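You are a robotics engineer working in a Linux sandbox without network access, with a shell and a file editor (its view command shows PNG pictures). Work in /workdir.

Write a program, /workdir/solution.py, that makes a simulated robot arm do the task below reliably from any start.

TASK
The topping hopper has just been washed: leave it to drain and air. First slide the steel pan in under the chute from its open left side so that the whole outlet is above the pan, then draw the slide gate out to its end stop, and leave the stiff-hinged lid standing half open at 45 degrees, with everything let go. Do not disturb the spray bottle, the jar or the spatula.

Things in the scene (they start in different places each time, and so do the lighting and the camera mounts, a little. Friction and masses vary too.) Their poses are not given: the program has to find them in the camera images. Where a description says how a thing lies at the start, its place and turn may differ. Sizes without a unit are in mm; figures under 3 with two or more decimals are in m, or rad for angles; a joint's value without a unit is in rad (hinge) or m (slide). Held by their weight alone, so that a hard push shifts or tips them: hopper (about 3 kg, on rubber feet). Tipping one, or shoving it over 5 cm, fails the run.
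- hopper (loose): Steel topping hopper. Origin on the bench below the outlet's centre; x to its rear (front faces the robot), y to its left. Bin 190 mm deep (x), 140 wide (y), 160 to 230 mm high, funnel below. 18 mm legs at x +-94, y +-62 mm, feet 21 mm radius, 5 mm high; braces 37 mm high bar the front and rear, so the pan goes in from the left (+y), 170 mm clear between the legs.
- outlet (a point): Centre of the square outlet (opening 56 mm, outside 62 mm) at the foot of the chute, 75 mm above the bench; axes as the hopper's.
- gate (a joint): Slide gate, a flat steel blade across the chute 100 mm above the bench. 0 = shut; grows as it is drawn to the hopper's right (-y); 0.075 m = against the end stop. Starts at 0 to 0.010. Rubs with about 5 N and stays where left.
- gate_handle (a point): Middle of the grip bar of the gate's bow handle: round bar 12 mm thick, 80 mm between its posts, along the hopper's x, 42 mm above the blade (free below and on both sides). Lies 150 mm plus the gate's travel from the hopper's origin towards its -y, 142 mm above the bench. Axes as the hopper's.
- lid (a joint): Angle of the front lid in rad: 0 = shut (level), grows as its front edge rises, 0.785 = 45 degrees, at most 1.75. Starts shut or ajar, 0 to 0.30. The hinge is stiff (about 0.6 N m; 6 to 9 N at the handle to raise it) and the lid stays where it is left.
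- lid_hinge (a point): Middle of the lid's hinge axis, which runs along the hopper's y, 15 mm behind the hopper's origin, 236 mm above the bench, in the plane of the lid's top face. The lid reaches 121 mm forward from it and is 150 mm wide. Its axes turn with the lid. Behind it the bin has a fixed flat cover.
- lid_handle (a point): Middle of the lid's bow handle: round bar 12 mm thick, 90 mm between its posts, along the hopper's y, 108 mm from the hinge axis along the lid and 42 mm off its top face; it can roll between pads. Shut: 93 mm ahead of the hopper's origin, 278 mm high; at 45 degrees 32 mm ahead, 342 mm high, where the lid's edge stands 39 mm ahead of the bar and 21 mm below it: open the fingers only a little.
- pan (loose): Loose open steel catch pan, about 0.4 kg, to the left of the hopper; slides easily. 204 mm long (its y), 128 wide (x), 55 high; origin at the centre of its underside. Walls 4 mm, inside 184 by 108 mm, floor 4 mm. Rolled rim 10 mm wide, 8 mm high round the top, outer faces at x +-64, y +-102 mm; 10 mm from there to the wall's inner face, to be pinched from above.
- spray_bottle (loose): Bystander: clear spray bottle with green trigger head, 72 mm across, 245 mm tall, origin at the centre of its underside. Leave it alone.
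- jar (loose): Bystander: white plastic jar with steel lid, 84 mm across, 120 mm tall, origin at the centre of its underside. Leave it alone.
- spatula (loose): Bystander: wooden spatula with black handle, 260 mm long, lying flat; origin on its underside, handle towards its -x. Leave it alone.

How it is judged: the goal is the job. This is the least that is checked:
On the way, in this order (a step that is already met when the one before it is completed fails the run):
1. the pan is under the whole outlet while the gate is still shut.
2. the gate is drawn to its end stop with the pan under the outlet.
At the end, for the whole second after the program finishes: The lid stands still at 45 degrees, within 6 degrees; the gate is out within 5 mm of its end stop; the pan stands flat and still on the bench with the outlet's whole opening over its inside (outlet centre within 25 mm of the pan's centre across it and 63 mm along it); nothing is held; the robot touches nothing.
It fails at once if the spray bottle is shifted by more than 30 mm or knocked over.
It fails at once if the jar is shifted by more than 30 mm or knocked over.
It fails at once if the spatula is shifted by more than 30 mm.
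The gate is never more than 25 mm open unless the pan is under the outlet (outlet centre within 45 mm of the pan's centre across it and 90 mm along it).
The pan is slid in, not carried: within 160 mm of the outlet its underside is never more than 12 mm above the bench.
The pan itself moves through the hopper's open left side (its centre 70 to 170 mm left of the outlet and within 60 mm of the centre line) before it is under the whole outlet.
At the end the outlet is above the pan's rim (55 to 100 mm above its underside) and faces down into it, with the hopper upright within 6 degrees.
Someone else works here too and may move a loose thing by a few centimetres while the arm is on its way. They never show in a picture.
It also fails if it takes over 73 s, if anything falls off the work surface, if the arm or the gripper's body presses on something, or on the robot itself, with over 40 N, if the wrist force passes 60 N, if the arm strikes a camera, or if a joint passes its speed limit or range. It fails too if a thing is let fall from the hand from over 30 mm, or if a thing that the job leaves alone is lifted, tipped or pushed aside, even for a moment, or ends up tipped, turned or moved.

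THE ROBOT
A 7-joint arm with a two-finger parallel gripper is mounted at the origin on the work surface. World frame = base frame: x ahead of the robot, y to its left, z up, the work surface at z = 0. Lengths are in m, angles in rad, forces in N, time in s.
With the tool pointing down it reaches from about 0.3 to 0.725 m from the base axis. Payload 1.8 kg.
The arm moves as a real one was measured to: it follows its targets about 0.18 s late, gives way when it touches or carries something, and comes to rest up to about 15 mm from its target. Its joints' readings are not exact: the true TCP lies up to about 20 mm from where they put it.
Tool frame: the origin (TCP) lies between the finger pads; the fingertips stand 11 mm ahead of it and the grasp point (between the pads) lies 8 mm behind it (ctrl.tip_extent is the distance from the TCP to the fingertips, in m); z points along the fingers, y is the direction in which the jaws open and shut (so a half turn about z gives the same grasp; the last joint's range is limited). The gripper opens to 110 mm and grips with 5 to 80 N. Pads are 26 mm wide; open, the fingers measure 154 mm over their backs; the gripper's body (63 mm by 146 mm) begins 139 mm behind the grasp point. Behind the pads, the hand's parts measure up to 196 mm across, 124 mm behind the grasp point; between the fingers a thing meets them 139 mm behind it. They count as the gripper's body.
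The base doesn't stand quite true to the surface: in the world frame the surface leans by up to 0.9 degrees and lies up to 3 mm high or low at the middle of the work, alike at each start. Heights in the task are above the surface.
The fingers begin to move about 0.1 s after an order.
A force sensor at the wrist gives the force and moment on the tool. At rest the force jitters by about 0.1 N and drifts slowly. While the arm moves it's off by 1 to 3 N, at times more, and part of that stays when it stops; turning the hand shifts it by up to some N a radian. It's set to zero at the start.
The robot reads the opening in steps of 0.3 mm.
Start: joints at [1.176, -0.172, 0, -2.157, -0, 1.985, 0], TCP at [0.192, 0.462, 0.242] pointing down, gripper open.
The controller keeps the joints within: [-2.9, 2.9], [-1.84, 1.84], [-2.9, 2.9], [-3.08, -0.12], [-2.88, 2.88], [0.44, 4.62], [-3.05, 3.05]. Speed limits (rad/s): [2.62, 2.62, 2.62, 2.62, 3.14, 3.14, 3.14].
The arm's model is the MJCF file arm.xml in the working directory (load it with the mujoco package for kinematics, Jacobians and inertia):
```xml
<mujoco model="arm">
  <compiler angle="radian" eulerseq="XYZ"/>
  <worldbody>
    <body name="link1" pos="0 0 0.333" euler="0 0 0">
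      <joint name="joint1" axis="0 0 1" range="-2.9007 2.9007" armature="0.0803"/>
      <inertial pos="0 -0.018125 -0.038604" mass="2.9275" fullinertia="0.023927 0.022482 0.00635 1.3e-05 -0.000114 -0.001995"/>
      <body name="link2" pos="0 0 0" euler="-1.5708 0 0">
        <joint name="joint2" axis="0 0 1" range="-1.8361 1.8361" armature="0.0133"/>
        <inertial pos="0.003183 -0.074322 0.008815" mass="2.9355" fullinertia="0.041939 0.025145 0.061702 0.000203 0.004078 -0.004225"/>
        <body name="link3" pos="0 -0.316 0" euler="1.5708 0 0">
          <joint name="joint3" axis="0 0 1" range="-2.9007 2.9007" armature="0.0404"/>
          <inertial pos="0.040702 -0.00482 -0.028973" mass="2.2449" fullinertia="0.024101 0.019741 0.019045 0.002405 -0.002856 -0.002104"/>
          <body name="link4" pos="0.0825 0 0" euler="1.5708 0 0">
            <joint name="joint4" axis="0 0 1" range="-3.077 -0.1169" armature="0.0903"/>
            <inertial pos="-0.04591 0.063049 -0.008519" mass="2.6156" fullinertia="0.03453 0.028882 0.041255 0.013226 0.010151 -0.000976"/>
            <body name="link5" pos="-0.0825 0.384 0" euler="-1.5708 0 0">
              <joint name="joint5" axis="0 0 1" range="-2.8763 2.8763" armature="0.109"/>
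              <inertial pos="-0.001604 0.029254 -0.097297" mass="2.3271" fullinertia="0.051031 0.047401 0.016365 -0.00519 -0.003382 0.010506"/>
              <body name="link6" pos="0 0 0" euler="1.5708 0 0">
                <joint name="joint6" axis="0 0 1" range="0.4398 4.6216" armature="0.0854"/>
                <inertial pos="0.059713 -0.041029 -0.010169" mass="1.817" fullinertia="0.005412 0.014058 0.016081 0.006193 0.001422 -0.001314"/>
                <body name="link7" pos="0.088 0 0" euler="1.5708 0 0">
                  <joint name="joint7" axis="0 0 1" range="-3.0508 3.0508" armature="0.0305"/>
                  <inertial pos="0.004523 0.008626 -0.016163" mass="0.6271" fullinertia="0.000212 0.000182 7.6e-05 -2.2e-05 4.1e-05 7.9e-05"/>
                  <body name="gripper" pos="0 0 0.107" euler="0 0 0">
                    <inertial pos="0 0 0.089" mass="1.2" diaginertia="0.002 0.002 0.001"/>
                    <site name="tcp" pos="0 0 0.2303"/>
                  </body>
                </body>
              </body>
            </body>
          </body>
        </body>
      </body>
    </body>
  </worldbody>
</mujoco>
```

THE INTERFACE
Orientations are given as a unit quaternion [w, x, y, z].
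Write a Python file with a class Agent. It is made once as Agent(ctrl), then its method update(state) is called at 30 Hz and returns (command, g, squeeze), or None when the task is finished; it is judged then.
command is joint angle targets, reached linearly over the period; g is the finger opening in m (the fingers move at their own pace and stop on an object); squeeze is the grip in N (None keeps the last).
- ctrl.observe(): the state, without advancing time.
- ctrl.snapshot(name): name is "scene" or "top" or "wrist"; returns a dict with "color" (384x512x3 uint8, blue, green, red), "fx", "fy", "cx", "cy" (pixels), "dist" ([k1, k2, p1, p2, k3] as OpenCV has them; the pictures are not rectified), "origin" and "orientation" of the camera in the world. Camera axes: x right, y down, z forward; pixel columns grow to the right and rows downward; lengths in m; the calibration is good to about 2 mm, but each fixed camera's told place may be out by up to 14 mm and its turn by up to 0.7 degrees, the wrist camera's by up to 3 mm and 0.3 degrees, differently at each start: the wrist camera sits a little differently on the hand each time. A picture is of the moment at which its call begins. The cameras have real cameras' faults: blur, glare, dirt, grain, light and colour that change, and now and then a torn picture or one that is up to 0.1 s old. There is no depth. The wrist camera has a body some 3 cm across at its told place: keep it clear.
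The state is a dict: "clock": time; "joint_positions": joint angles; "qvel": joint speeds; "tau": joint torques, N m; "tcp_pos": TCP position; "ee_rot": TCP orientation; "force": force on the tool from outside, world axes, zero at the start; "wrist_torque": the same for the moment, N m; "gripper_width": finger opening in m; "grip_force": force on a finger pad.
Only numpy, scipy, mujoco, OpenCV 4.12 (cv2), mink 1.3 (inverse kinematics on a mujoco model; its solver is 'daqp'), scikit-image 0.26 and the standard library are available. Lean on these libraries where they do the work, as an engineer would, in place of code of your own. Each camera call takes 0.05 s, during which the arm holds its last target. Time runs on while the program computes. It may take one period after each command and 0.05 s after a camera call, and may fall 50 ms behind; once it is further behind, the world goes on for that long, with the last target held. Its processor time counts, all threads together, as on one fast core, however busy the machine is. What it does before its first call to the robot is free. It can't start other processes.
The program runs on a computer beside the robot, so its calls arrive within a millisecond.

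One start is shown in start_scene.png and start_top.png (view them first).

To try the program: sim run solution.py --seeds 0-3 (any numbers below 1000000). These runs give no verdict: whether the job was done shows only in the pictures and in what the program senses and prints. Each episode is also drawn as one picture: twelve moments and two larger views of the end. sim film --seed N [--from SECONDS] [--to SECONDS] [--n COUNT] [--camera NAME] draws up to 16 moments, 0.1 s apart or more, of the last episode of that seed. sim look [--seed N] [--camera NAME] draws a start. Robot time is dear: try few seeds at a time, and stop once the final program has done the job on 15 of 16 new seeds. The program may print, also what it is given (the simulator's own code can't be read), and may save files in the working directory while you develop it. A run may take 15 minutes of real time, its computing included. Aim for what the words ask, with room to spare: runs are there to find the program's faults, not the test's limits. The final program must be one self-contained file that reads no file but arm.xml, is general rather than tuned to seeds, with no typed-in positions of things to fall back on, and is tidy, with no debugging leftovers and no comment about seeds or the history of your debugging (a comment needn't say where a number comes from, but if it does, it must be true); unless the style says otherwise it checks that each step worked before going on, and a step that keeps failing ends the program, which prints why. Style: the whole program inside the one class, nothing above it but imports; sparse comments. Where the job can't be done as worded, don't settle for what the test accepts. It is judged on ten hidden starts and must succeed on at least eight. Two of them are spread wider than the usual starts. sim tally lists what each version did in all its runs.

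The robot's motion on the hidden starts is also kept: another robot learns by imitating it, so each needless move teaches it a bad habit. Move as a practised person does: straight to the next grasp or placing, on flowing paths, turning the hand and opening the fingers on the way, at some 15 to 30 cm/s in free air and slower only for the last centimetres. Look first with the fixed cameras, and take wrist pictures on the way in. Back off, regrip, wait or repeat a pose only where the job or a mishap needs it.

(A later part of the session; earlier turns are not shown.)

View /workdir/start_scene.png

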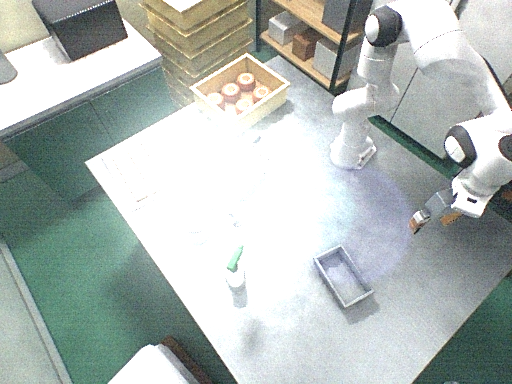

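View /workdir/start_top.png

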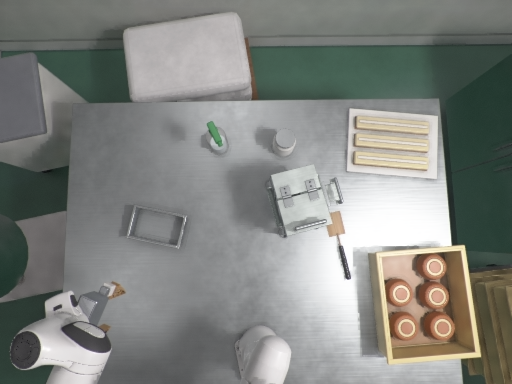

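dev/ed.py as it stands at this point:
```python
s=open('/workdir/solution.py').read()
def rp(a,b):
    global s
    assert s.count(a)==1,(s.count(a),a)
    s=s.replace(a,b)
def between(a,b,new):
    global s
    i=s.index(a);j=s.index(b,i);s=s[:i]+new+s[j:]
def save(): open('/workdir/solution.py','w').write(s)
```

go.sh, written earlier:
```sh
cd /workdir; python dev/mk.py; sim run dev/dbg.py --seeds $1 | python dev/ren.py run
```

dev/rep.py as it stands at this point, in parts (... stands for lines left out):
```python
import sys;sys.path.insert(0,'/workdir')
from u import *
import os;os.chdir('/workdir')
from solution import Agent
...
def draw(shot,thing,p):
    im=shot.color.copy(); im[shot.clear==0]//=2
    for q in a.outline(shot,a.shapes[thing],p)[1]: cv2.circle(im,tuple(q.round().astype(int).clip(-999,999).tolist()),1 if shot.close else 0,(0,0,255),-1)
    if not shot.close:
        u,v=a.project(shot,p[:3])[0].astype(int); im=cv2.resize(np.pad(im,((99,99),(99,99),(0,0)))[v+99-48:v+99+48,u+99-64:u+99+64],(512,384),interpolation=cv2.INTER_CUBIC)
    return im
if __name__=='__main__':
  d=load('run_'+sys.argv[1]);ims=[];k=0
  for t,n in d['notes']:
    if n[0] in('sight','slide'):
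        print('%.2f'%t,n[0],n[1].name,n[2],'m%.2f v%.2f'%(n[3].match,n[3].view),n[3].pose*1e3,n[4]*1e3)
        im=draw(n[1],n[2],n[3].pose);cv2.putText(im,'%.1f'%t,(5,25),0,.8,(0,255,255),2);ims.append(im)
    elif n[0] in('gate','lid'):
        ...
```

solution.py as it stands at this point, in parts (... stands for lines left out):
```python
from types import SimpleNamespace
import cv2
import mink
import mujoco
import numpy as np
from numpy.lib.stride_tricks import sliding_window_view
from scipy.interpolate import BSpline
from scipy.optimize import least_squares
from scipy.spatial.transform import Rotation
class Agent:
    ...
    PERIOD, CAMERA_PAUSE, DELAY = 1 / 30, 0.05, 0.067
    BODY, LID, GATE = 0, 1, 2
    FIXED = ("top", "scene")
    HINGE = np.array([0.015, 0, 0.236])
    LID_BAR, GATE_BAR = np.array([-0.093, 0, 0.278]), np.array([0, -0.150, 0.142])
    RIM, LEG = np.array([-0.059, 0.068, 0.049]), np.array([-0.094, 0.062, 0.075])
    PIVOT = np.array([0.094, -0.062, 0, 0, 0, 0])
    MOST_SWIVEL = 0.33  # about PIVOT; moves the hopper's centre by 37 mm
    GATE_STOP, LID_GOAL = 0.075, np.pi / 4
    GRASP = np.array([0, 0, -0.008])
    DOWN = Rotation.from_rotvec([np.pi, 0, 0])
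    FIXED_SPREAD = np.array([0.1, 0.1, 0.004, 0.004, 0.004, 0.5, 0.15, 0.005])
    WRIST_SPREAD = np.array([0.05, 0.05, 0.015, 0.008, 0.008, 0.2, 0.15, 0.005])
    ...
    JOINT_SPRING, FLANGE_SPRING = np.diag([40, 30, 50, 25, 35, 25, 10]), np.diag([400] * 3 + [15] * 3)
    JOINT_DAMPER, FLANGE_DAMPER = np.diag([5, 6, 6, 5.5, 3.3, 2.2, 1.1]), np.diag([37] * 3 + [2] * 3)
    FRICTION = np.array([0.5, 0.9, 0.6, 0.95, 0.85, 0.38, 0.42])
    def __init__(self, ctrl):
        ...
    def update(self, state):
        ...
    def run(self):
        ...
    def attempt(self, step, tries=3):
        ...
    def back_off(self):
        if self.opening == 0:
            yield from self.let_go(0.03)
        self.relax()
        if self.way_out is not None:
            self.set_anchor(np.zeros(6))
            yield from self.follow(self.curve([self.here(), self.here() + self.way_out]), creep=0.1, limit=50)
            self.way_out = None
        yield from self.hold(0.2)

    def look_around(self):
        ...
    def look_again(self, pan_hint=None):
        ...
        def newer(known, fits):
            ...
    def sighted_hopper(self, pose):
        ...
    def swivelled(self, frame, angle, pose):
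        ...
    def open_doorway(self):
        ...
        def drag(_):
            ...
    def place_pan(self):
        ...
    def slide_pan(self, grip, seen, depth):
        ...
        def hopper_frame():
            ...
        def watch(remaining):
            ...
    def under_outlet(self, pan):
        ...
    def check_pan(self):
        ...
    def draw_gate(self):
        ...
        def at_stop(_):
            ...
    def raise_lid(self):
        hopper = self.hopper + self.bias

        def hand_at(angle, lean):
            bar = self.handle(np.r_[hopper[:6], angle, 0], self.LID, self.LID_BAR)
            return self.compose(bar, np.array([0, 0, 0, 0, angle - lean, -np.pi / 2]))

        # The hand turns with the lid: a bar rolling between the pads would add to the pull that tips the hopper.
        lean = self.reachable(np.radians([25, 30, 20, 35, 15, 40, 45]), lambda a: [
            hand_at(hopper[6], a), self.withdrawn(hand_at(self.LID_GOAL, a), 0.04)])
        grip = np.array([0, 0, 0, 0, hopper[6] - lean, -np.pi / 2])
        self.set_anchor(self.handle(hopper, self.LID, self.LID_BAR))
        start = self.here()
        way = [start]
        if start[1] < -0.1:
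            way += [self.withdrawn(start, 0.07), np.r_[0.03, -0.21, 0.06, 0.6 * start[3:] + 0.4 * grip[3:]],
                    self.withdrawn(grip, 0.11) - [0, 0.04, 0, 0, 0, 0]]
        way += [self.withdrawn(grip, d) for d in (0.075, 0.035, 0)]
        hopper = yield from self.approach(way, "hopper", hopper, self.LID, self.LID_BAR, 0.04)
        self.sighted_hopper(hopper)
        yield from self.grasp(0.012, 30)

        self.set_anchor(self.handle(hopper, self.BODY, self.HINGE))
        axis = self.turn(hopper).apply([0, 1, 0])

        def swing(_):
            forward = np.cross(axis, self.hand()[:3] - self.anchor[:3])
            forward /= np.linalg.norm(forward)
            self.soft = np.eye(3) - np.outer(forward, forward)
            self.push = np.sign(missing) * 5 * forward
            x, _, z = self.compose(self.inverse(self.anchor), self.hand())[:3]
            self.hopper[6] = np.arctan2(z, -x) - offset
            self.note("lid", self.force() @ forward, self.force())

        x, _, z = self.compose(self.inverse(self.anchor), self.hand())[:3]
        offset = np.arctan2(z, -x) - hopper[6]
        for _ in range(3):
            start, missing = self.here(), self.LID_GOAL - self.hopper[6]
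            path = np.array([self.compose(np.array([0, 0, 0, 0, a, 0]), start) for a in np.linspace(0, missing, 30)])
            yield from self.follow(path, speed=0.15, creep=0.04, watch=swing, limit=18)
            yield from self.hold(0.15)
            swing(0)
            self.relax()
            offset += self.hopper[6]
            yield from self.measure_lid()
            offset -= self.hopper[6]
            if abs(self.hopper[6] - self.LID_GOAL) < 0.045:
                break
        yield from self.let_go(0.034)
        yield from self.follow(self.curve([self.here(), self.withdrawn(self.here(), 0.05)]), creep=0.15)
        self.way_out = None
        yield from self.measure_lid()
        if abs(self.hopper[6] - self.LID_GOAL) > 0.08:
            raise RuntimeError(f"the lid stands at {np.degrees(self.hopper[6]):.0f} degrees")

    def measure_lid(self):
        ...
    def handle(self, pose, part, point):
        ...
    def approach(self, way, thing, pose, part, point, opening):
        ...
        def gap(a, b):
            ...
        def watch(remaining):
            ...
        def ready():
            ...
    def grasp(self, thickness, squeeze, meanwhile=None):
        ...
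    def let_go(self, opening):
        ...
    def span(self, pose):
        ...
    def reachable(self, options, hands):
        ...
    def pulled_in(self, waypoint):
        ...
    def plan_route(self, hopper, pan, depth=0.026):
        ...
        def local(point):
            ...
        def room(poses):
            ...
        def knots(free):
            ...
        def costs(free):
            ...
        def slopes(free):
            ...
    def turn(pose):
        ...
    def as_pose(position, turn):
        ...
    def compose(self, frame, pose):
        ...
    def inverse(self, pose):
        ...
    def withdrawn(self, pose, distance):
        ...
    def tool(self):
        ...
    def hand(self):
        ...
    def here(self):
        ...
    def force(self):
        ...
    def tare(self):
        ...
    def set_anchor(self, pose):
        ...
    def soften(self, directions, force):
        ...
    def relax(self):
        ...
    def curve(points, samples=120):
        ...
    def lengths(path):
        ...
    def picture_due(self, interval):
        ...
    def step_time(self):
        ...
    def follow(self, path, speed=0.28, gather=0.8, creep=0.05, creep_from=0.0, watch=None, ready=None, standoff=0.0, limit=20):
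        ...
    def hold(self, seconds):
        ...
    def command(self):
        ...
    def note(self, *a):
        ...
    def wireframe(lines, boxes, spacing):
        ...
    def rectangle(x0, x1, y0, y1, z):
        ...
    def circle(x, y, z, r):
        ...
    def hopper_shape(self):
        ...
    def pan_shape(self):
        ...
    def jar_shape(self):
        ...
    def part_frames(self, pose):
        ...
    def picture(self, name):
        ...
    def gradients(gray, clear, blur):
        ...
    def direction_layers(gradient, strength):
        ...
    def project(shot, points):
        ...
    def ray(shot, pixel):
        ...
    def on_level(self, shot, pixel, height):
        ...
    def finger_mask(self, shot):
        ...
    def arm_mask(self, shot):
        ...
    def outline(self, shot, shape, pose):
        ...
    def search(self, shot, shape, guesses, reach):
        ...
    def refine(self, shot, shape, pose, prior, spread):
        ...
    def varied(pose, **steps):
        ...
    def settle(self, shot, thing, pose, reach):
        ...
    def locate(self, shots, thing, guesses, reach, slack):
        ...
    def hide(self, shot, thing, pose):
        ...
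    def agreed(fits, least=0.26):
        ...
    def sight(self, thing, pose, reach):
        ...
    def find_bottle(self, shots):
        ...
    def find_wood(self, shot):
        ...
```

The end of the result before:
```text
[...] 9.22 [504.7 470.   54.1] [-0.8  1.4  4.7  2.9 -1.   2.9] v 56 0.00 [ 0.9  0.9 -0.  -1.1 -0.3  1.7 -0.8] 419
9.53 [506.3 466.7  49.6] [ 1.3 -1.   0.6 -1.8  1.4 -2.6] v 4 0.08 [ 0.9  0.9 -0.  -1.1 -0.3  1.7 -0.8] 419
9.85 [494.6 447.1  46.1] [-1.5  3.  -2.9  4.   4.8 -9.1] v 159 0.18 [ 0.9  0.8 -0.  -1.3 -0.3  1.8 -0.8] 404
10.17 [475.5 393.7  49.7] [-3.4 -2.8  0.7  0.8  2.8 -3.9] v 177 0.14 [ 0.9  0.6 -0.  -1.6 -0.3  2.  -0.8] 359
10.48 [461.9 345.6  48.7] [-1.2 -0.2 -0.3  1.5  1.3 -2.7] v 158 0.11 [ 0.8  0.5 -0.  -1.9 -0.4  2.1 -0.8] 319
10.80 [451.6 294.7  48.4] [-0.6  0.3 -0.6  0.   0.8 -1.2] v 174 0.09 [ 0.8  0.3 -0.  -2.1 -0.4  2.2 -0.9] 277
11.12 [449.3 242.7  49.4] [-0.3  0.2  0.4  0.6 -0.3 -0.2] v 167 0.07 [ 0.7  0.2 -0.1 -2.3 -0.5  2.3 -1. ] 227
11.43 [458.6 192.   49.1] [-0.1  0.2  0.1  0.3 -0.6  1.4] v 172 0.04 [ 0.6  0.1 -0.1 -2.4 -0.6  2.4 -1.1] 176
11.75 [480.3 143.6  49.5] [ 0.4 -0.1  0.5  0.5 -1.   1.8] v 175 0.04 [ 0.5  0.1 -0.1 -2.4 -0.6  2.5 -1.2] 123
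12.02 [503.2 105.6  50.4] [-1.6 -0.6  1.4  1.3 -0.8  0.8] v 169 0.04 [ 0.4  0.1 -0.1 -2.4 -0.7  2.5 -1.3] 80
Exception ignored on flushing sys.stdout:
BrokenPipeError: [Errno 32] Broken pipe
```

```bash
cd /workdir/dev; python - <<'E'
from ed import *
rp("self.LID_BAR, 0.04)","self.LID_BAR, 0.037)")
rp("self.let_go(0.034)","self.let_go(0.03)")
save()
E
sed -i "s/    elif n\[0\] in('gate','lid'):/    elif n[0]=='again': print('%.2f'%t,'again',[((p-n[1])[[0,1,5]]*1e3).round().tolist() for p in n[2]],np.round(n[3],2).tolist())\n    elif n[0] in('gate','lid'):/; s/k%4==0/k%8==0/" rep.py
sh go.sh 0-2; sh go.sh 5;  for s in 0 2 5 1; do echo == $s; python rep.py $s; done
```

View /workdir/pics/z.png

```text
seed 0: ran (21.85 s, 0.75 s of it while the program computed)
  peaks (forces smoothed over 0.04 s; joint_speed as a share of its limit): {'wrist_N': 11.4, 'joint_speed': 0.5}
  printed:
    draw_gate: the grasp missed (fingers 26 mm apart)
    Done: pan under the outlet, gate drawn, lid at 45 degrees.
seed 1: ran (25.97 s, 0.78 s of it while the program computed)
  peaks (forces smoothed over 0.04 s; joint_speed as a share of its limit): {'wrist_N': 14.93, 'joint_speed': 0.53}
  printed:
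    The pan's way in is blocked: turning the hopper by 12 degrees.
    Done: pan under the outlet, gate drawn, lid at 45 degrees.
seed 2: ran (19.32 s, 0.72 s of it while the program computed)
  peaks (forces smoothed over 0.04 s; joint_speed as a share of its limit): {'wrist_N': 10.39, 'joint_speed': 0.57}; upsets: ['hopper was moved 19 mm at 5.4 s']
  printed:
    Done: pan under the outlet, gate drawn, lid at 45 degrees.
seed 0 drawn, picture: /workdir/pics/film_68_0.png
seed 1 drawn, picture: /workdir/pics/film_68_1.png
seed 2 drawn, picture: /workdir/pics/film_68_2.png
3 run
seed 5: ran (20.78 s, 0.65 s of it while the program computed)
  peaks (forces smoothed over 0.04 s; joint_speed as a share of its limit): {'wrist_N': 10.59, 'joint_speed': 0.54}
  printed:
    Done: pan under the outlet, gate drawn, lid at 45 degrees.
seed 5 drawn, picture: /workdir/pics/film_69_5.png
1 run
== 0
1.68 sight wrist pan m0.33 v0.54 [600.6 346.9  10.    2.3  -9.9 153.1   0.    0. ] [19.1 -7.7 10.   2.3 -9.9  3.7  0.   0. ]
1.93 sight wrist pan m0.32 v0.61 [600.3 345.6  12.8 -13.3 -12.3 163.4   0.    0. ] [ -0.3  -1.3   2.8 -15.5  -2.4  10.3   0.    0. ]
2.18 sight wrist pan m0.40 v0.50 [596.4 348.1  15.7  -9.4  -1.8 157.9   0.    0. ] [-3.9  2.6  2.9  3.8 10.5 -5.5  0.   0. ]
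2.43 sight wrist pan m0.42 v0.57 [596.9 347.   13.7 -11.  -10.6 166.4   0.    0. ] [ 0.6 -1.1 -2.  -1.5 -8.7  8.5  0.   0. ]
2.68 sight wrist pan m0.40 v0.51 [597.  346.7  12.8 -14.  -16.7 158.6   0.    0. ] [ 0.  -0.3 -0.9 -3.1 -6.1 -7.9  0.   0. ]
3.38 again [[-2.0, 0.0, 2.0], [0.0, 0.0, -2.0]] [0.38, 0.33]
3.38 again [[2.0, -1.0, -160.0], [-2.0, -0.0, -44.0]] [0.36, 0.33]
3.38 again [[-18.0, -3.0, -23.0], [-4.0, -0.0, -4.0]] [0.31, 0.35]
3.45 grasp 0.0077 [-1.2901, -0.3953, 3.8976] [-0.0003, 0.0014, 0.001, 0.0026, 0.0002, 0.0022]
3.45 bias [0.0266, -0.0062, 0.0128, -0.0, -0.0, 0.0, 0.0, 0.0]
3.45 route 0.0093 0.026 [-0.059, 0.068, 0.049, -0.4189, 0.0, 1.5708]
3.53 slide scene pan m0.32 v0.61 [578.3 353.9   0.9  -0.2   0.6 148.1   0.    0. ] [  8.   -0.6   0.9  -0.2   0.6 -13.6   0.    0. ]
3.85 slide top pan m0.30 v0.65 [562.7 341.4   0.6   0.3   0.  147.2   0.    0. ] [-6.9 -4.   0.6  0.3  0.  -1.   0.   0. ]
4.17 slide scene pan m0.30 v0.58 [562.  286.2   0.5  -0.2   1.   86.3   0.    0. ] [  9.6  -0.8   0.5  -0.2   1.  -11.2   0.    0. ]
4.48 slide top pan m0.36 v0.62 [548.7 229.8   0.8   0.    0.   23.4   0.    0. ] [ 10.1  -1.3   0.8   0.    0.  -27.8   0.    0. ]
4.80 slide scene pan m0.31 v0.56 [529.6 177.9   0.7  -0.3   0.7  13.8   0.    0. ] [ 3.4  0.5  0.7 -0.3  0.7  0.5  0.   0. ]
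5.12 slide top pan m0.28 v0.60 [519.2 126.4  -0.2  -0.1  -0.4 -38.6   0.    0. ] [  5.1   4.6  -0.2  -0.1  -0.4 -19.1   0.    0. ]
5.43 slide scene pan m0.33 v0.56 [508.7  68.    1.3  -0.2   1.  -45.6   0.    0. ] [  2.7  -1.1   1.3  -0.2   1.  -20.5   0.    0. ]
6.60 under 0.001 -0.0302
9.08 sight wrist hopper m0.40 v0.53 [ 512.3 -134.6    9.3  -19.7   -8.1   81.   158.2    1. ] [-11.3 -17.   -3.6 -19.7  -8.1  10.6 -45.7   3.1]
9.33 sight wrist hopper m0.36 v0.58 [ 511.1 -136.4    7.6  -30.1   -9.3   78.9  124.2   -0.1] [ -1.2  -1.8  -1.7 -10.4  -1.1  -2.1 -34.   -1. ]
9.58 sight wrist hopper m0.36 v0.49 [ 508.7 -134.9    4.   -32.6   -6.9   80.3  139.     2.5] [-2.4  1.5 -3.6 -2.5  2.4  1.4 14.8  2.6]
9.83 sight wrist hopper m0.35 v0.38 [ 508.  -133.5    4.4  -32.    -6.1   87.4  185.6    1.4] [-0.7  1.4  0.3  0.6  0.8  7.1 46.6 -1.1]
10.08 sight wrist hopper m0.27 v0.32 [ 508.6 -132.8  -11.   -29.4   -8.8   91.   144.8    3.4] [  0.6   0.7 -15.4   2.6  -2.8   3.6 -40.8   2. ]
10.33 sight wrist hopper m0.27 v0.30 [ 508.3 -132.7  -12.2  -30.5   -6.2  100.5  171.6    2.9] [  0.3   0.8 -16.5   1.5  -0.2  13.1 -13.9   1.5]
10.58 sight wrist hopper m0.27 v0.30 [ 508.1 -132.7  -11.1  -32.3   -4.5   90.8  262.6    3.7] [-0.3  0.   1.  -1.8  1.7 -9.7 90.9  0.8]
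11.27 slide scene pan m0.34 v0.32 [501.5 -84.5   0.1   0.    0.2  52.7   0.    0. ] [ -1.1  29.2  -1.7  -0.8  -0.1 -28.2 326.3]
11.30 grasp 0.0259 [0.2852, 2.1393, -5.3631] [-0.0008, -0.0032, -0.0013, -0.0091, -0.0013, -0.0035]
12.30 again [[1.0, -1.0, 14.0], [-1.0, 0.0, -9.0]] [0.33, 0.37]
12.30 again [[-2.0, -0.0, -56.0], [1.0, 0.0, -213.0]] [0.32, 0.33]
12.30 again [[0.0, -2.0, -12.0], [2.0, -2.0, -41.0]] [0.35, 0.34]
12.48 sight wrist hopper m0.33 v0.26 [ 506.8 -134.6    3.8  -38.7   -4.5  115.3  176.3    6.4] [ -1.2  -2.   14.9  -6.4  -0.1  24.5 -86.3   2.8]
12.73 sight wrist hopper m0.33 v0.30 [ 508.3 -133.8    4.7  -38.1   -8.6   90.3  163.8    7.6] [  1.4   0.8   0.9   0.6  -4.1 -25.  -12.5   1.2]
12.98 sight wrist hopper m0.29 v0.26 [ 508.5 -133.3    3.2  -39.   -11.2   94.5  163.8    6.4] [ 0.3  0.6 -1.5 -0.9 -2.6  4.2  0.  -1.2]
13.50 slide scene pan m0.34 v0.32 [501.6 -84.8   0.1  -0.    0.2  56.3   0.    0. ] [ -0.1  30.9  -1.7  -0.9  -0.7 -38.2 335.1]
13.60 grasp 0.0087 [-2.2178, -1.2755, 0.0011] [0.0001, 0.001, 0.0008, 0.0008, 0.0025, -0.0019]
13.83 gate 0.007 6.66
14.10 gate 0.04 6.394
14.37 gate 0.06 5.168
14.63 gate 0.067 5.056
14.87 gate end 0.0685 0.0686 1.0
16.28 sight wrist hopper m0.33 v0.43 [ 510.6 -132.7    4.5  -37.2   -6.3   79.8  150.    76.8] [  2.1   0.6   1.3   1.8   4.9 -14.7 -13.9   1.9]
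16.53 sight wrist hopper m0.34 v0.44 [ 511.8 -131.2   14.3  -34.   -11.7   61.9  119.4   76.8] [  1.1   1.5   9.8   3.3  -5.4 -17.9 -30.5   0. ]
16.78 sight wrist hopper m0.31 v0.47 [ 512.5 -131.5   11.1  -32.6  -11.8   85.6  117.3   73.8] [ 0.8 -0.3 -3.1  1.3 -0.1 23.7 -2.1 -3. ]
17.03 sight wrist hopper m0.36 v0.44 [ 513.8 -130.5   13.4  -33.5  -13.7   84.9  124.7   73.8] [ 1.3  1.   2.3 -0.9 -1.9 -0.7  7.4  0. ]
17.28 sight wrist hopper m0.39 v0.48 [ 515.5 -129.    14.2  -32.5  -17.9   86.6  165.2   73.8] [ 1.6  1.6  0.8  1.  -4.2  1.7 40.5  0. ]
17.53 sight wrist hopper m0.41 v0.45 [ 516.1 -128.    14.4  -31.2  -19.5   88.1  164.3   73.8] [ 0.7  1.   0.3  1.3 -1.6  1.5 -0.9  0. ]
18.23 grasp 0.0087 [11.5278, -2.8952, -9.7849] [0.0016, -0.0003, -0.0029, 0.0007, -0.0021, 0.0]
18.23 lid -3.287 [11.5 -2.9 -9.8]
18.50 lid -6.474 [-1.7 -3.  -6.3]
18.77 lid -4.499 [-4.5 -2.2 -1.7]
19.03 lid -6.703 [-5.4 -1.4 -3.9]
19.30 lid -7.462 [-6.1 -1.3 -4.3]
19.57 felt 0.8291
19.62 sight wrist hopper m0.38 v0.32 [ 518.1 -132.5    9.6  -40.7  -20.2   83.9  817.    73.8] [  2.   -4.6  -4.9  -9.5  -0.6  -4.2 -12.1   0. ]
20.35 felt 0.817
20.40 sight wrist hopper m0.41 v0.38 [ 517.2 -133.8    7.7  -42.7  -18.3   80.1  816.5   73.8] [-0.9 -1.3 -1.9 -2.   1.8 -3.8 -0.5  0. ]
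== 2
1.54 sight wrist pan m0.41 v0.45 [ 537.4  337.9    9.3    5.2    1.5 -331.1    0.     0. ] [  8.  -12.9   9.3   5.2   1.5 -29.9   0.    0. ]
1.79 sight wrist pan m0.42 v0.68 [ 537.4  335.     7.5    3.6   -5.1 -332.1    0.     0. ] [-0.  -2.9 -1.8 -1.7 -6.6 -1.1  0.   0. ]
2.04 sight wrist pan m0.38 v0.59 [ 533.9  337.1   11.7   15.4    4.5 -326.9    0.     0. ] [-3.5  2.1  4.2 11.9  9.7  5.2  0.   0. ]
2.29 sight wrist pan m0.36 v0.58 [ 532.3  339.7   11.7   31.3   11.4 -312.2    0.     0. ] [-1.6  2.6  0.  15.9  6.9 14.7  0.   0. ]
2.54 sight wrist pan m0.35 v0.51 [ 531.7  330.     3.7   29.9    5.  -315.3    0.     0. ] [-0.6 -9.7 -8.  -1.4 -6.4 -3.1  0.   0. ]
2.79 sight wrist pan m0.32 v0.45 [ 531.9  337.6   11.7   25.8   13.5 -294.8    0.     0. ] [-0.4 -2.  -0.  -5.5  2.  17.4  0.   0. ]
3.49 again [[-1.0, 1.0, 5.0], [-0.0, -0.0, -3.0]] [0.36, 0.37]
3.49 again [[2.0, -1.0, -44.0], [-1.0, 3.0, -89.0]] [0.35, 0.38]
3.49 again [[-3.0, 4.0, 18.0], [4.0, -3.0, -16.0]] [0.34, 0.38]
3.58 grasp 0.0077 [1.092, -0.3416, 3.8321] [0.0, 0.0008, 0.0014, 0.0042, -0.0022, 0.0016]
3.58 bias [0.0025, -0.0132, 0.0117, 0.0, 0.0, 0.0, 0.0, 0.0]
3.58 route 0.0092 0.026 [-0.059, 0.068, 0.049, -0.384, 0.0, 1.5708]
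3.66 slide scene pan m0.39 v0.59 [ 532.   335.9   -0.5    0.     0.2 -320.1    0.     0. ] [  2.1 -16.3  -0.5   0.    0.2 -24.1   0.    0. ]
3.98 slide top pan m0.35 v0.66 [ 532.4  346.4   -0.8    0.1   -0.4 -277.6    0.     0. ] [-0.1  5.5 -0.8  0.1 -0.4 -1.9  0.   0. ]
4.29 slide scene pan m0.38 v0.58 [ 551.3  292.    -1.3    0.2   -0.  -197.6    0.     0. ] [ 5.4 -1.6 -1.3  0.2 -0.  -3.5  0.   0. ]
4.61 slide top pan m0.38 v0.59 [ 549.6  248.1    0.4    0.     0.7 -123.6    0.     0. ] [ -4.9   4.1   0.4   0.    0.7 -12.1   0.    0. ]
4.92 slide scene pan m0.36 v0.58 [565.2 197.8  -2.    0.4  -0.1 -49.1   0.    0. ] [  3.2   0.5  -2.    0.4  -0.1 -11.1   0.    0. ]
5.24 slide top pan m0.26 v0.35 [569.8 130.6   0.2   0.1  -0.1   1.3   0.    0. ] [ -3.  -15.8   0.2   0.1  -0.1 -20.    0.    0. ]
6.28 under -0.0013 -0.032
8.72 sight wrist hopper m0.37 v0.53 [594.8 -26.4  11.4  -3.2   1.7 102.8  79.    0.7] [  8.2  -0.5  -0.3  -3.2   1.7 -10.3  10.2  -2.5]
8.97 sight wrist hopper m0.34 v0.60 [595.9 -30.    7.5 -29.4  -9.5  86.3  44.8   1. ] [  1.1  -3.6  -3.9 -26.2 -11.2 -16.5 -34.1   0.4]
9.22 sight wrist hopper m0.37 v0.49 [594.5 -28.8   6.1 -28.9 -12.1  93.4  91.1  -1.5] [-1.3  1.2 -1.4  0.5 -2.6  7.1 46.3 -2.5]
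9.47 sight wrist hopper m0.33 v0.39 [593.1 -26.7   5.  -28.8 -12.3 106.6 112.   -0.2] [-1.5  2.1 -1.1  0.1 -0.2 13.2 20.9  1.2]
9.72 sight wrist hopper m0.28 v0.29 [592.3 -24.4   2.  -32.7  -9.9 145.1 170.2  -0.3] [-0.8  2.3 -3.1 -4.   2.3 38.5 58.2 -0.1]
9.97 sight wrist hopper m0.28 v0.27 [592.1 -24.7  -0.6 -42.1 -10.2 157.5 170.2  -0. ] [-0.1 -0.3 -2.6 -9.4 -0.2 12.4  0.   0.3]
10.66 slide scene pan m0.40 v0.26 [577.   20.1  -0.1   0.1  -0.1  97.3   0.    0. ] [-15.4  19.8   1.8  -1.   -0.5 -14.1 366.1]
10.76 grasp 0.0091 [1.5686, 3.15, -5.7931] [0.0016, -0.0013, 0.0001, -0.0052, -0.0048, -0.0014]
10.99 gate 0.006 6.326
11.26 gate 0.039 5.825
11.53 gate 0.062 4.432
11.79 gate 0.07 4.787
12.03 gate end 0.0726 0.075 1.0
13.44 sight wrist hopper m0.36 v0.42 [597.7 -21.4  11.4 -35.1  -6.9  46.7  31.1  72.4] [   5.5    3.3   12.     7.     3.2 -110.8 -139.1   -0.1]
13.69 sight wrist hopper m0.42 v0.43 [596.3 -24.8   6.7 -34.7 -13.  101.3  58.9  75.9] [-1.3 -3.4 -4.7  0.4 -6.  54.5 27.8  3.5]
13.94 sight wrist hopper m0.40 v0.46 [596.3 -22.9  11.1 -32.1 -12.7 101.1  82.7  75.8] [-0.   1.9  4.4  2.6  0.3 -0.2 23.8 -0.1]
14.19 sight wrist hopper m0.40 v0.43 [598.3 -18.4  12.  -19.5 -12.2 100.   76.5  75.8] [ 2.   4.5  0.8 12.6  0.4 -1.1 -6.2  0. ]
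14.44 sight wrist hopper m0.40 v0.49 [600.3 -16.6  12.3 -18.4 -18.4 103.7  83.   75.8] [ 2.   1.9  0.4  1.1 -6.2  3.7  6.5  0. ]
15.18 grasp 0.0087 [2.7802, 1.5268, -1.6028] [0.0016, -0.0, 0.0007, 0.0004, -0.0003, 0.0]
15.18 lid -0.155 [ 2.8  1.5 -1.6]
15.44 lid -4.723 [ 1.4 -1.  -5.9]
15.71 lid -4.855 [-3.  -0.6 -3.8]
15.97 lid -5.516 [-3.  -2.1 -4.7]
16.24 lid -4.891 [-4.6 -2.3 -1.7]
16.68 lid -7.162 [-4.5  0.3 -8.5]
16.74 felt 0.8415
16.79 sight wrist hopper m0.44 v0.34 [600.6 -20.8   5.7 -26.8 -17.3  98.  800.3  75.8] [  0.3  -4.2  -6.6  -8.4   1.1  -5.6 -41.2   0. ]
17.82 felt 0.8003
17.88 sight wrist hopper m0.43 v0.37 [600.4 -22.4  -0.2 -32.6 -19.   92.7 802.9  75.8] [-0.2 -1.6 -5.9 -5.8 -1.7 -5.3  2.6  0. ]
== 5
1.65 sight wrist pan m0.31 v0.48 [ 595.2  365.   -25.     7.1    5.9 -332.7    0.     0. ] [ 26.9   9.6 -25.    7.1   5.9  -5.1   0.    0. ]
1.90 sight wrist pan m0.34 v0.67 [ 599.7  346.   -12.2    4.    24.8 -337.7    0.     0. ] [  4.5 -19.1  12.8  -3.1  19.   -5.    0.    0. ]
2.15 sight wrist pan m0.44 v0.53 [ 597.1  352.7  -14.7   -1.3   14.8 -332.3    0.     0. ] [  1.9 -12.3  10.3  -8.4   9.    0.4   0.    0. ]
2.40 sight wrist pan m0.41 v0.60 [ 589.3  356.4    7.5   -6.9    7.7 -336.7    0.     0. ] [-7.8  3.7 22.2 -5.6 -7.1 -4.4  0.   0. ]
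2.65 sight wrist pan m0.39 v0.51 [ 584.2  356.9    4.5   -3.3   10.6 -339.3    0.     0. ] [-12.9   4.2  19.2  -2.   -4.2  -7.    0.    0. ]
2.90 sight wrist pan m0.30 v0.44 [ 589.   372.6   11.1  -12.8   -3.1 -311.4    0.     0. ] [  4.8  15.7   6.5  -9.5 -13.6  27.8   0.    0. ]
3.15 sight wrist pan m0.33 v0.44 [ 588.5  371.1   11.1   -6.5    0.5 -310.9    0.     0. ] [  4.3  14.2   6.6  -3.2 -10.1  28.4   0.    0. ]
3.40 sight wrist pan m0.42 v0.43 [ 584.5  358.    10.7  -13.9  -11.  -320.3    0.     0. ] [ -4.  -13.1  -0.4  -7.4 -11.5  -9.4   0.    0. ]
3.65 sight wrist pan m0.40 v0.41 [ 584.6  358.2   11.2   -9.7  -10.9 -319.4    0.     0. ] [ -4.  -12.9   0.1  -3.2 -11.4  -8.6   0.    0. ]
3.90 sight wrist pan m0.40 v0.41 [ 585.   357.7   11.1  -13.6  -17.6 -316.7    0.     0. ] [ 0.5 -0.5 -0.2 -3.9 -6.8  2.7  0.   0. ]
4.63 again [[0.0, -0.0, 4.0], [-1.0, -0.0, -17.0]] [0.34, 0.37]
4.63 again [[-0.0, -1.0, -37.0], [-1.0, -1.0, 97.0]] [0.37, 0.33]
4.63 again [[5.0, 3.0, -10.0], [-4.0, 4.0, 25.0]] [0.33, 0.35]
4.70 grasp 0.0077 [-1.2742, -0.1369, 2.1177] [0.0, 0.0016, 0.0004, 0.0047, -0.0024, 0.0034]
4.70 bias [0.0168, 0.0022, 0.0111, -0.0, -0.0, 0.0, 0.0, 0.0]
4.70 route 0.0087 0.0341 [-0.059, 0.068, 0.049, -0.2443, 0.0, 1.5708]
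4.78 slide scene pan m0.36 v0.56 [ 566.2  360.9   -0.3   -0.1    0.7 -312.6    0.     0. ] [-2.7  3.4 -0.3 -0.1  0.7  1.1  0.   0. ]
5.10 slide top pan m0.33 v0.70 [ 578.7  346.1   -0.     0.5    0.  -313.6    0.     0. ] [  6.4   0.3  -0.    0.5   0.  -14.8   0.    0. ]
5.42 slide scene pan m0.32 v0.54 [ 585.6  309.5    0.1    0.2    0.4 -211.2    0.     0. ] [-0.2 14.   0.1  0.2  0.4 12.8  0.   0. ]
5.73 slide top pan m0.32 v0.64 [ 599.1  245.9   -0.4   -0.     0.  -163.     0.     0. ] [  4.1  -1.4  -0.4  -0.    0.  -17.6   0.    0. ]
6.05 slide scene pan m0.30 v0.55 [601.4 188.5   0.1  -0.    0.5 -68.6   0.    0. ] [ -5.6 -11.1   0.1  -0.    0.5   8.    0.    0. ]
6.37 slide top pan m0.37 v0.58 [622.4 147.8   0.2  -0.4   0.  -40.2   0.    0. ] [  5.5  -0.7   0.2  -0.4   0.  -18.4   0.    0. ]
6.68 slide scene pan m0.27 v0.53 [626.6 111.8  -0.3   0.1   0.5  19.    0.    0. ] [-2.7 11.6 -0.3  0.1  0.5  2.   0.   0. ]
7.00 slide top pan m0.40 v0.50 [641.   53.8   0.   -0.1  -0.2   1.1   0.    0. ] [  3.2   7.5   0.   -0.1  -0.2 -24.2   0.    0. ]
7.32 slide scene pan m0.35 v0.50 [643.6  -4.8   0.3  -0.2   0.4   4.2   0.    0. ] [-1.8  2.2  0.3 -0.2  0.4 12.   0.   0. ]
8.28 under -0.0005 -0.0363
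10.73 sight wrist hopper m0.36 v0.50 [ 633.2 -189.9    9.3  -13.     0.3 -258.9    8.1    1.8] [ -8.  -15.7  -1.7 -13.    0.3   6.9 -15.4   0.9]
10.98 sight wrist hopper m0.36 v0.59 [ 633.4 -194.2    7.   -34.7   -2.1 -270.6    0.    -0.5] [  0.2  -4.4  -2.4 -21.6  -2.4 -11.7  -8.1  -2.3]
11.23 sight wrist hopper m0.37 v0.48 [ 632.5 -193.3    6.   -36.6   -5.3 -265.7   15.5   -0.5] [-0.9  0.9 -1.  -1.9 -3.3  5.  15.5  0. ]
11.48 sight wrist hopper m0.37 v0.38 [ 632.3 -191.7    5.1  -39.6   -4.4 -264.    17.8   -0.2] [-0.2  1.6 -0.9 -3.   1.   1.7  2.3  0.3]
11.73 sight wrist hopper m0.32 v0.27 [ 632.7 -190.4    7.3  -35.3   -5.1 -263.3  -24.6   -0.7] [  0.5   1.3   2.2   4.3  -0.7   0.7 -42.3  -0.5]
12.28 slide scene pan m0.35 v0.36 [ 640.1 -139.3    0.2   -0.1   -0.1 -266.2    0.     0. ] [  3.1  37.7   0.3   0.1  -2.2  21.1 360.7]
12.38 grasp 0.0087 [2.6141, -0.3313, -9.5317] [-0.0013, -0.0017, -0.0021, -0.0058, 0.0039, -0.003]
12.62 gate 0.007 6.158
12.88 gate 0.038 5.144
13.15 gate 0.062 4.486
13.42 gate 0.069 4.271
13.65 gate end 0.0715 0.0757 1.0
15.07 sight wrist hopper m0.36 v0.41 [ 630.8 -194.1    9.5  -39.9   -3.9 -265.6  -19.9   74.4] [-1.9 -3.7  2.3 -4.6  1.2 -2.4  4.7  3.5]
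15.32 sight wrist hopper m0.35 v0.36 [ 631.5 -193.8   11.3  -44.4    1.  -268.7  -57.5   73.7] [  0.6   0.3   1.7  -4.6   4.9  -3.1 -37.6  -0.7]
15.57 sight wrist hopper m0.32 v0.45 [ 630.  -190.    14.5  -38.4    6.7 -261.9  -46.2   71.9] [-1.4  3.8  3.2  6.   5.7  6.8 11.3 -1.8]
15.82 sight wrist hopper m0.31 v0.45 [ 631.1 -185.1   16.3  -30.9   -0.1 -256.5  -48.5   71.9] [ 1.1  4.9  1.8  7.5 -6.9  5.4 -2.3  0. ]
16.07 sight wrist hopper m0.33 v0.50 [ 633.8 -183.7   17.7  -30.7  -10.3 -261.3  -41.4   71.9] [  2.7   1.4   1.4   0.3 -10.1  -4.9   7.1   0. ]
16.80 grasp 0.0087 [-1.7981, 0.1827, 2.5138] [0.0036, -0.0007, 0.0045, -0.0025, -0.0097, -0.0001]
16.80 lid 1.723 [-1.8  0.2  2.5]
17.07 lid -6.81 [ 2.3 -2.  -8.3]
17.33 lid -4.169 [-3.8 -0.6 -2.7]
17.60 lid -7.152 [-4.3 -0.8 -6.2]
17.87 lid -6.871 [-5.8 -2.  -4.6]
18.13 lid -6.823 [-4.9 -0.6 -5.8]
18.50 felt 0.7786
18.55 sight wrist hopper m0.40 v0.32 [ 633.9 -193.     9.   -38.1  -10.9 -266.5  814.1   71.9] [ 0.2 -9.3 -8.7 -7.4 -0.6 -5.2 35.6  0. ]
19.28 felt 0.8141
19.33 sight wrist hopper m0.42 v0.38 [ 632.8 -194.     8.3  -39.    -9.  -266.3  813.5   71.9] [-1.1 -0.9 -0.8 -0.9  1.8  0.2 -0.6  0. ]
== 1
2.68 sight wrist hopper m0.18 v0.12 [ 687.6  -41.6   -1.2    1.8   -2.6 -201.7  179.1   -0.3] [  8.3 -21.   -1.2   1.8  -2.6 -99.3   0.    0. ]
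2.93 sight wrist hopper m0.24 v0.16 [693.3 -27.8  10.1   3.2  -5.9 -89.5 179.1  -0.3] [14.  -7.2 10.1  3.2 -5.9 12.8  0.   0. ]
3.18 sight wrist hopper m0.22 v0.24 [699.2 -32.7   5.2   4.   -6.2 -78.1 179.1  -0.3] [ 19.8 -12.1   5.2   4.   -6.2  24.3   0.    0. ]
3.43 sight wrist hopper m0.27 v0.26 [693.8 -29.5  15.6  11.1 -10.9 -93.6 179.1  -0.3] [ 14.5  -8.9  15.6  11.1 -10.9   8.8   0.    0. ]
3.68 sight wrist hopper m0.27 v0.25 [693.3 -28.4   4.2  13.3 -11.4 -90.5 179.1  -0.3] [ -0.5   1.1 -11.4   2.2  -0.4   3.    0.    0. ]
3.93 sight wrist hopper m0.29 v0.25 [691.2 -25.8  10.5  15.3  -5.5 -80.9  16.7  -0.3] [  -2.1    2.5    6.3    2.1    5.9    9.7 -162.4    0. ]
4.18 sight wrist hopper m0.30 v0.25 [691.2 -25.8  10.7  16.6  -5.8 -81.   14.1  -0.3] [-0.   0.1  0.2  1.3 -0.3 -0.1 -2.6  0. ]
4.85 grasp 0.0214 [-7.3189, -7.8144, -2.4775] [-0.0008, 0.0006, -0.0033, 0.0048, 0.0013, 0.0094]
5.08 lid -2.291 [ 4.3 -0.4 -6.6]
5.35 lid -8.046 [2.8 7.9 2.4]
5.62 lid -10.084 [ 4.3  9.2 -0.2]
5.88 lid -10.397 [4.1 9.6 1.1]
8.23 sight wrist pan m0.45 v0.68 [519.  218.3   3.   -2.3   4.9 -47.5   0.    0. ] [  1.7 -10.3  -7.7  -2.3   4.9  11.5   0.    0. ]
8.48 sight wrist pan m0.47 v0.62 [520.7 220.2   9.5 -12.    0.2 -54.5   0.    0. ] [ 1.7  1.9  6.6 -9.7 -4.7 -7.   0.   0. ]
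8.73 sight wrist pan m0.41 v0.66 [522.  219.2   8.3 -14.1   2.5 -55.    0.    0. ] [ 1.3 -1.  -1.2 -2.1  2.3 -0.5  0.   0. ]
8.98 sight wrist pan m0.38 v0.56 [522.3 217.6   8.9  -9.6  14.4 -55.5   0.    0. ] [ 0.4 -1.6  0.6  4.5 11.9 -0.5  0.   0. ]
9.23 sight wrist pan m0.33 v0.50 [521.  221.   11.7  -5.6   1.1 -54.4   0.    0. ] [ -1.4   3.4   2.7   4.  -13.4   1.1   0.    0. ]
9.87 again [[-3.0, -2.0, -23.0], [-3.0, -2.0, -31.0]] [0.37, 0.39]
9.87 again [[1.0, 2.0, 1.0], [-1.0, -1.0, 31.0]] [0.36, 0.3]
9.87 again [[4.0, 2.0, -21.0], [13.0, -1.0, -11.0]] [0.4, 0.31]
9.93 grasp 0.0077 [-0.3588, 0.3083, 2.2939] [0.0003, -0.0016, 0.0019, -0.0002, 0.0016, -0.0054]
9.93 bias [0.007, -0.0135, 0.0117, -0.0, 0.0, 0.0, 0.0, 0.0]
9.93 route 0.0051 0.026 [-0.059, 0.068, 0.049, -0.4189, 0.0, 1.5708]
10.02 slide scene pan m0.31 v0.58 [519.2 232.8   0.2   0.1   0.3 -80.8   0.    0. ] [  5.    0.8   0.2   0.1   0.3 -21.    0.    0. ]
10.33 slide top pan m0.36 v0.61 [516.3 233.1   0.   -0.2  -0.6  24.3   0.    0. ] [-5.2  2.8  0.  -0.2 -0.6 15.8  0.   0. ]
10.65 slide scene pan m0.28 v0.56 [531.2 210.9  -0.5  -0.2   0.8 244.2   0.    0. ] [-10.3  -0.   -0.5  -0.2   0.8  13.    0.    0. ]
10.97 slide top pan m0.28 v0.60 [567.1 180.4  -0.8  -0.    0.3 459.9   0.    0. ] [ 2.2 -0.7 -0.8 -0.   0.3 36.4  0.   0. ]
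11.28 slide scene pan m0.31 v0.63 [595.6 164.8  -0.5  -0.   -0.4 539.3   0.    0. ] [ 3.5 17.1 -0.5 -0.  -0.4 11.2  0.   0. ]
11.60 slide top pan m0.24 v0.27 [618.4  69.5   0.1   0.1  -0.1 483.7   0.    0. ] [ -2.1 -29.8   0.1   0.1  -0.1 -15.5   0.    0. ]
12.53 under -0.0011 -0.0302
14.98 sight wrist hopper m0.36 v0.53 [668.  -71.1   9.4 -19.7   3.8  62.9 153.1   1.5] [ -4.2 -17.2  -2.3 -19.7   3.8 -38.8 139.    1.7]
15.23 sight wrist hopper m0.35 v0.60 [669.  -73.3   7.8 -32.7  -2.1  54.3 142.2   1.3] [  1.   -2.1  -1.6 -12.9  -5.9  -8.5 -10.9  -0.1]
15.48 sight wrist hopper m0.35 v0.57 [669.  -72.5   7.4 -31.9  -9.6  58.  153.7   1.5] [-0.1  0.8 -0.3  0.7 -7.5  3.7 11.5  0.1]
15.73 sight wrist hopper m0.38 v0.37 [668.5 -70.7   7.1 -33.4  -9.4  61.6 149.3   1.2] [-0.5  1.8 -0.3 -1.5  0.3  3.6 -4.4 -0.2]
15.98 sight wrist hopper m0.32 v0.27 [668.4 -69.5   6.7 -35.8  -9.   75.4 149.3   0.9] [-0.   1.1 -0.4 -2.4  0.4 13.8  0.  -0.3]
16.53 slide scene pan m0.35 v0.31 [655.6  -8.2  -0.4   0.    0.1  94.4   0.    0. ] [ -5.3  36.2   2.7  -1.2  -0.7   7.6 345. ]
16.63 grasp 0.0087 [1.2519, 2.1195, -2.231] [0.0002, 0.0012, -0.0005, -0.0001, 0.0008, -0.0]
16.67 gate -0.0 -0.211
16.93 gate 0.014 6.662
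17.20 gate 0.05 6.053
17.47 gate 0.067 4.757
17.73 gate 0.074 5.961
18.00 gate 0.076 8.976
18.00 gate end 0.0761 0.0741 1.0
19.45 sight wrist hopper m0.35 v0.40 [674.3 -66.8  13.2 -32.2  -7.4  36.1 124.3  74.9] [  5.9   2.7   6.6   3.6   1.6 -39.3 -25.   -0.1]
19.70 sight wrist hopper m0.35 v0.35 [671.4 -69.3  12.4 -28.2  -7.9  80.1 182.9  74.2] [-2.9 -2.4 -0.8  4.  -0.4 43.9 58.6 -0.8]
19.95 sight wrist hopper m0.32 v0.48 [668.5 -69.5  19.1 -31.7  -5.6  79.4 197.5  71.4] [-2.9 -0.2  6.7 -3.5  2.3 -0.6 14.6 -2.8]
20.20 sight wrist hopper m0.31 v0.49 [669.8 -65.7  20.4 -26.3  -1.2  76.3  74.5  71.4] [   1.3    3.8    1.3    5.4    4.4   -3.2 -123.     0. ]
20.45 sight wrist hopper m0.29 v0.53 [678.1 -62.5  11.9 -22.6  -0.2  77.6 198.9  71.4] [  8.3   3.2  -8.5   3.7   1.    1.4 124.5   0. ]
20.70 sight wrist hopper m0.31 v0.48 [671.5 -62.7  20.8 -23.7   0.9  77.1  64.8  71.4] [ 1.7  2.9  0.3  2.6  2.1  0.8 -9.7  0. ]
21.40 grasp 0.0087 [8.9368, -1.6648, -4.1749] [0.0036, -0.0008, -0.0021, -0.002, -0.0032, -0.0011]
21.63 lid -9.448 [  8.1  -2.2 -14.4]
21.90 lid -4.877 [-8.1 -3.1  0.2]
22.17 lid -6.461 [-2.3 -0.4 -7.1]
22.43 lid -5.046 [-6.1 -1.9  0.2]
22.70 lid -4.839 [-6.7 -2.9  2.3]
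23.00 felt 0.8489
23.05 sight wrist hopper m0.40 v0.32 [675.1 -70.   12.5 -35.8  -1.5  73.3 886.4  71.4] [  3.6  -7.3  -8.3 -12.1  -2.3  -3.8  37.5   0. ]
23.22 lid 6.799 [5.4 0.2 5. ]
23.68 felt 0.7429
23.73 sight wrist hopper m0.35 v0.34 [673.1 -70.6  13.5 -38.7  -1.9  78.7 750.5  71.4] [-2.  -0.6  0.9 -3.  -0.5  5.5  7.5  0. ]
24.47 felt 0.7505
24.52 sight wrist hopper m0.37 v0.39 [673.1 -71.4  15.2 -37.3  -4.7  75.9 784.5  71.4] [-0.  -0.7  1.8  1.4 -2.7 -2.9 34.   0. ]
```

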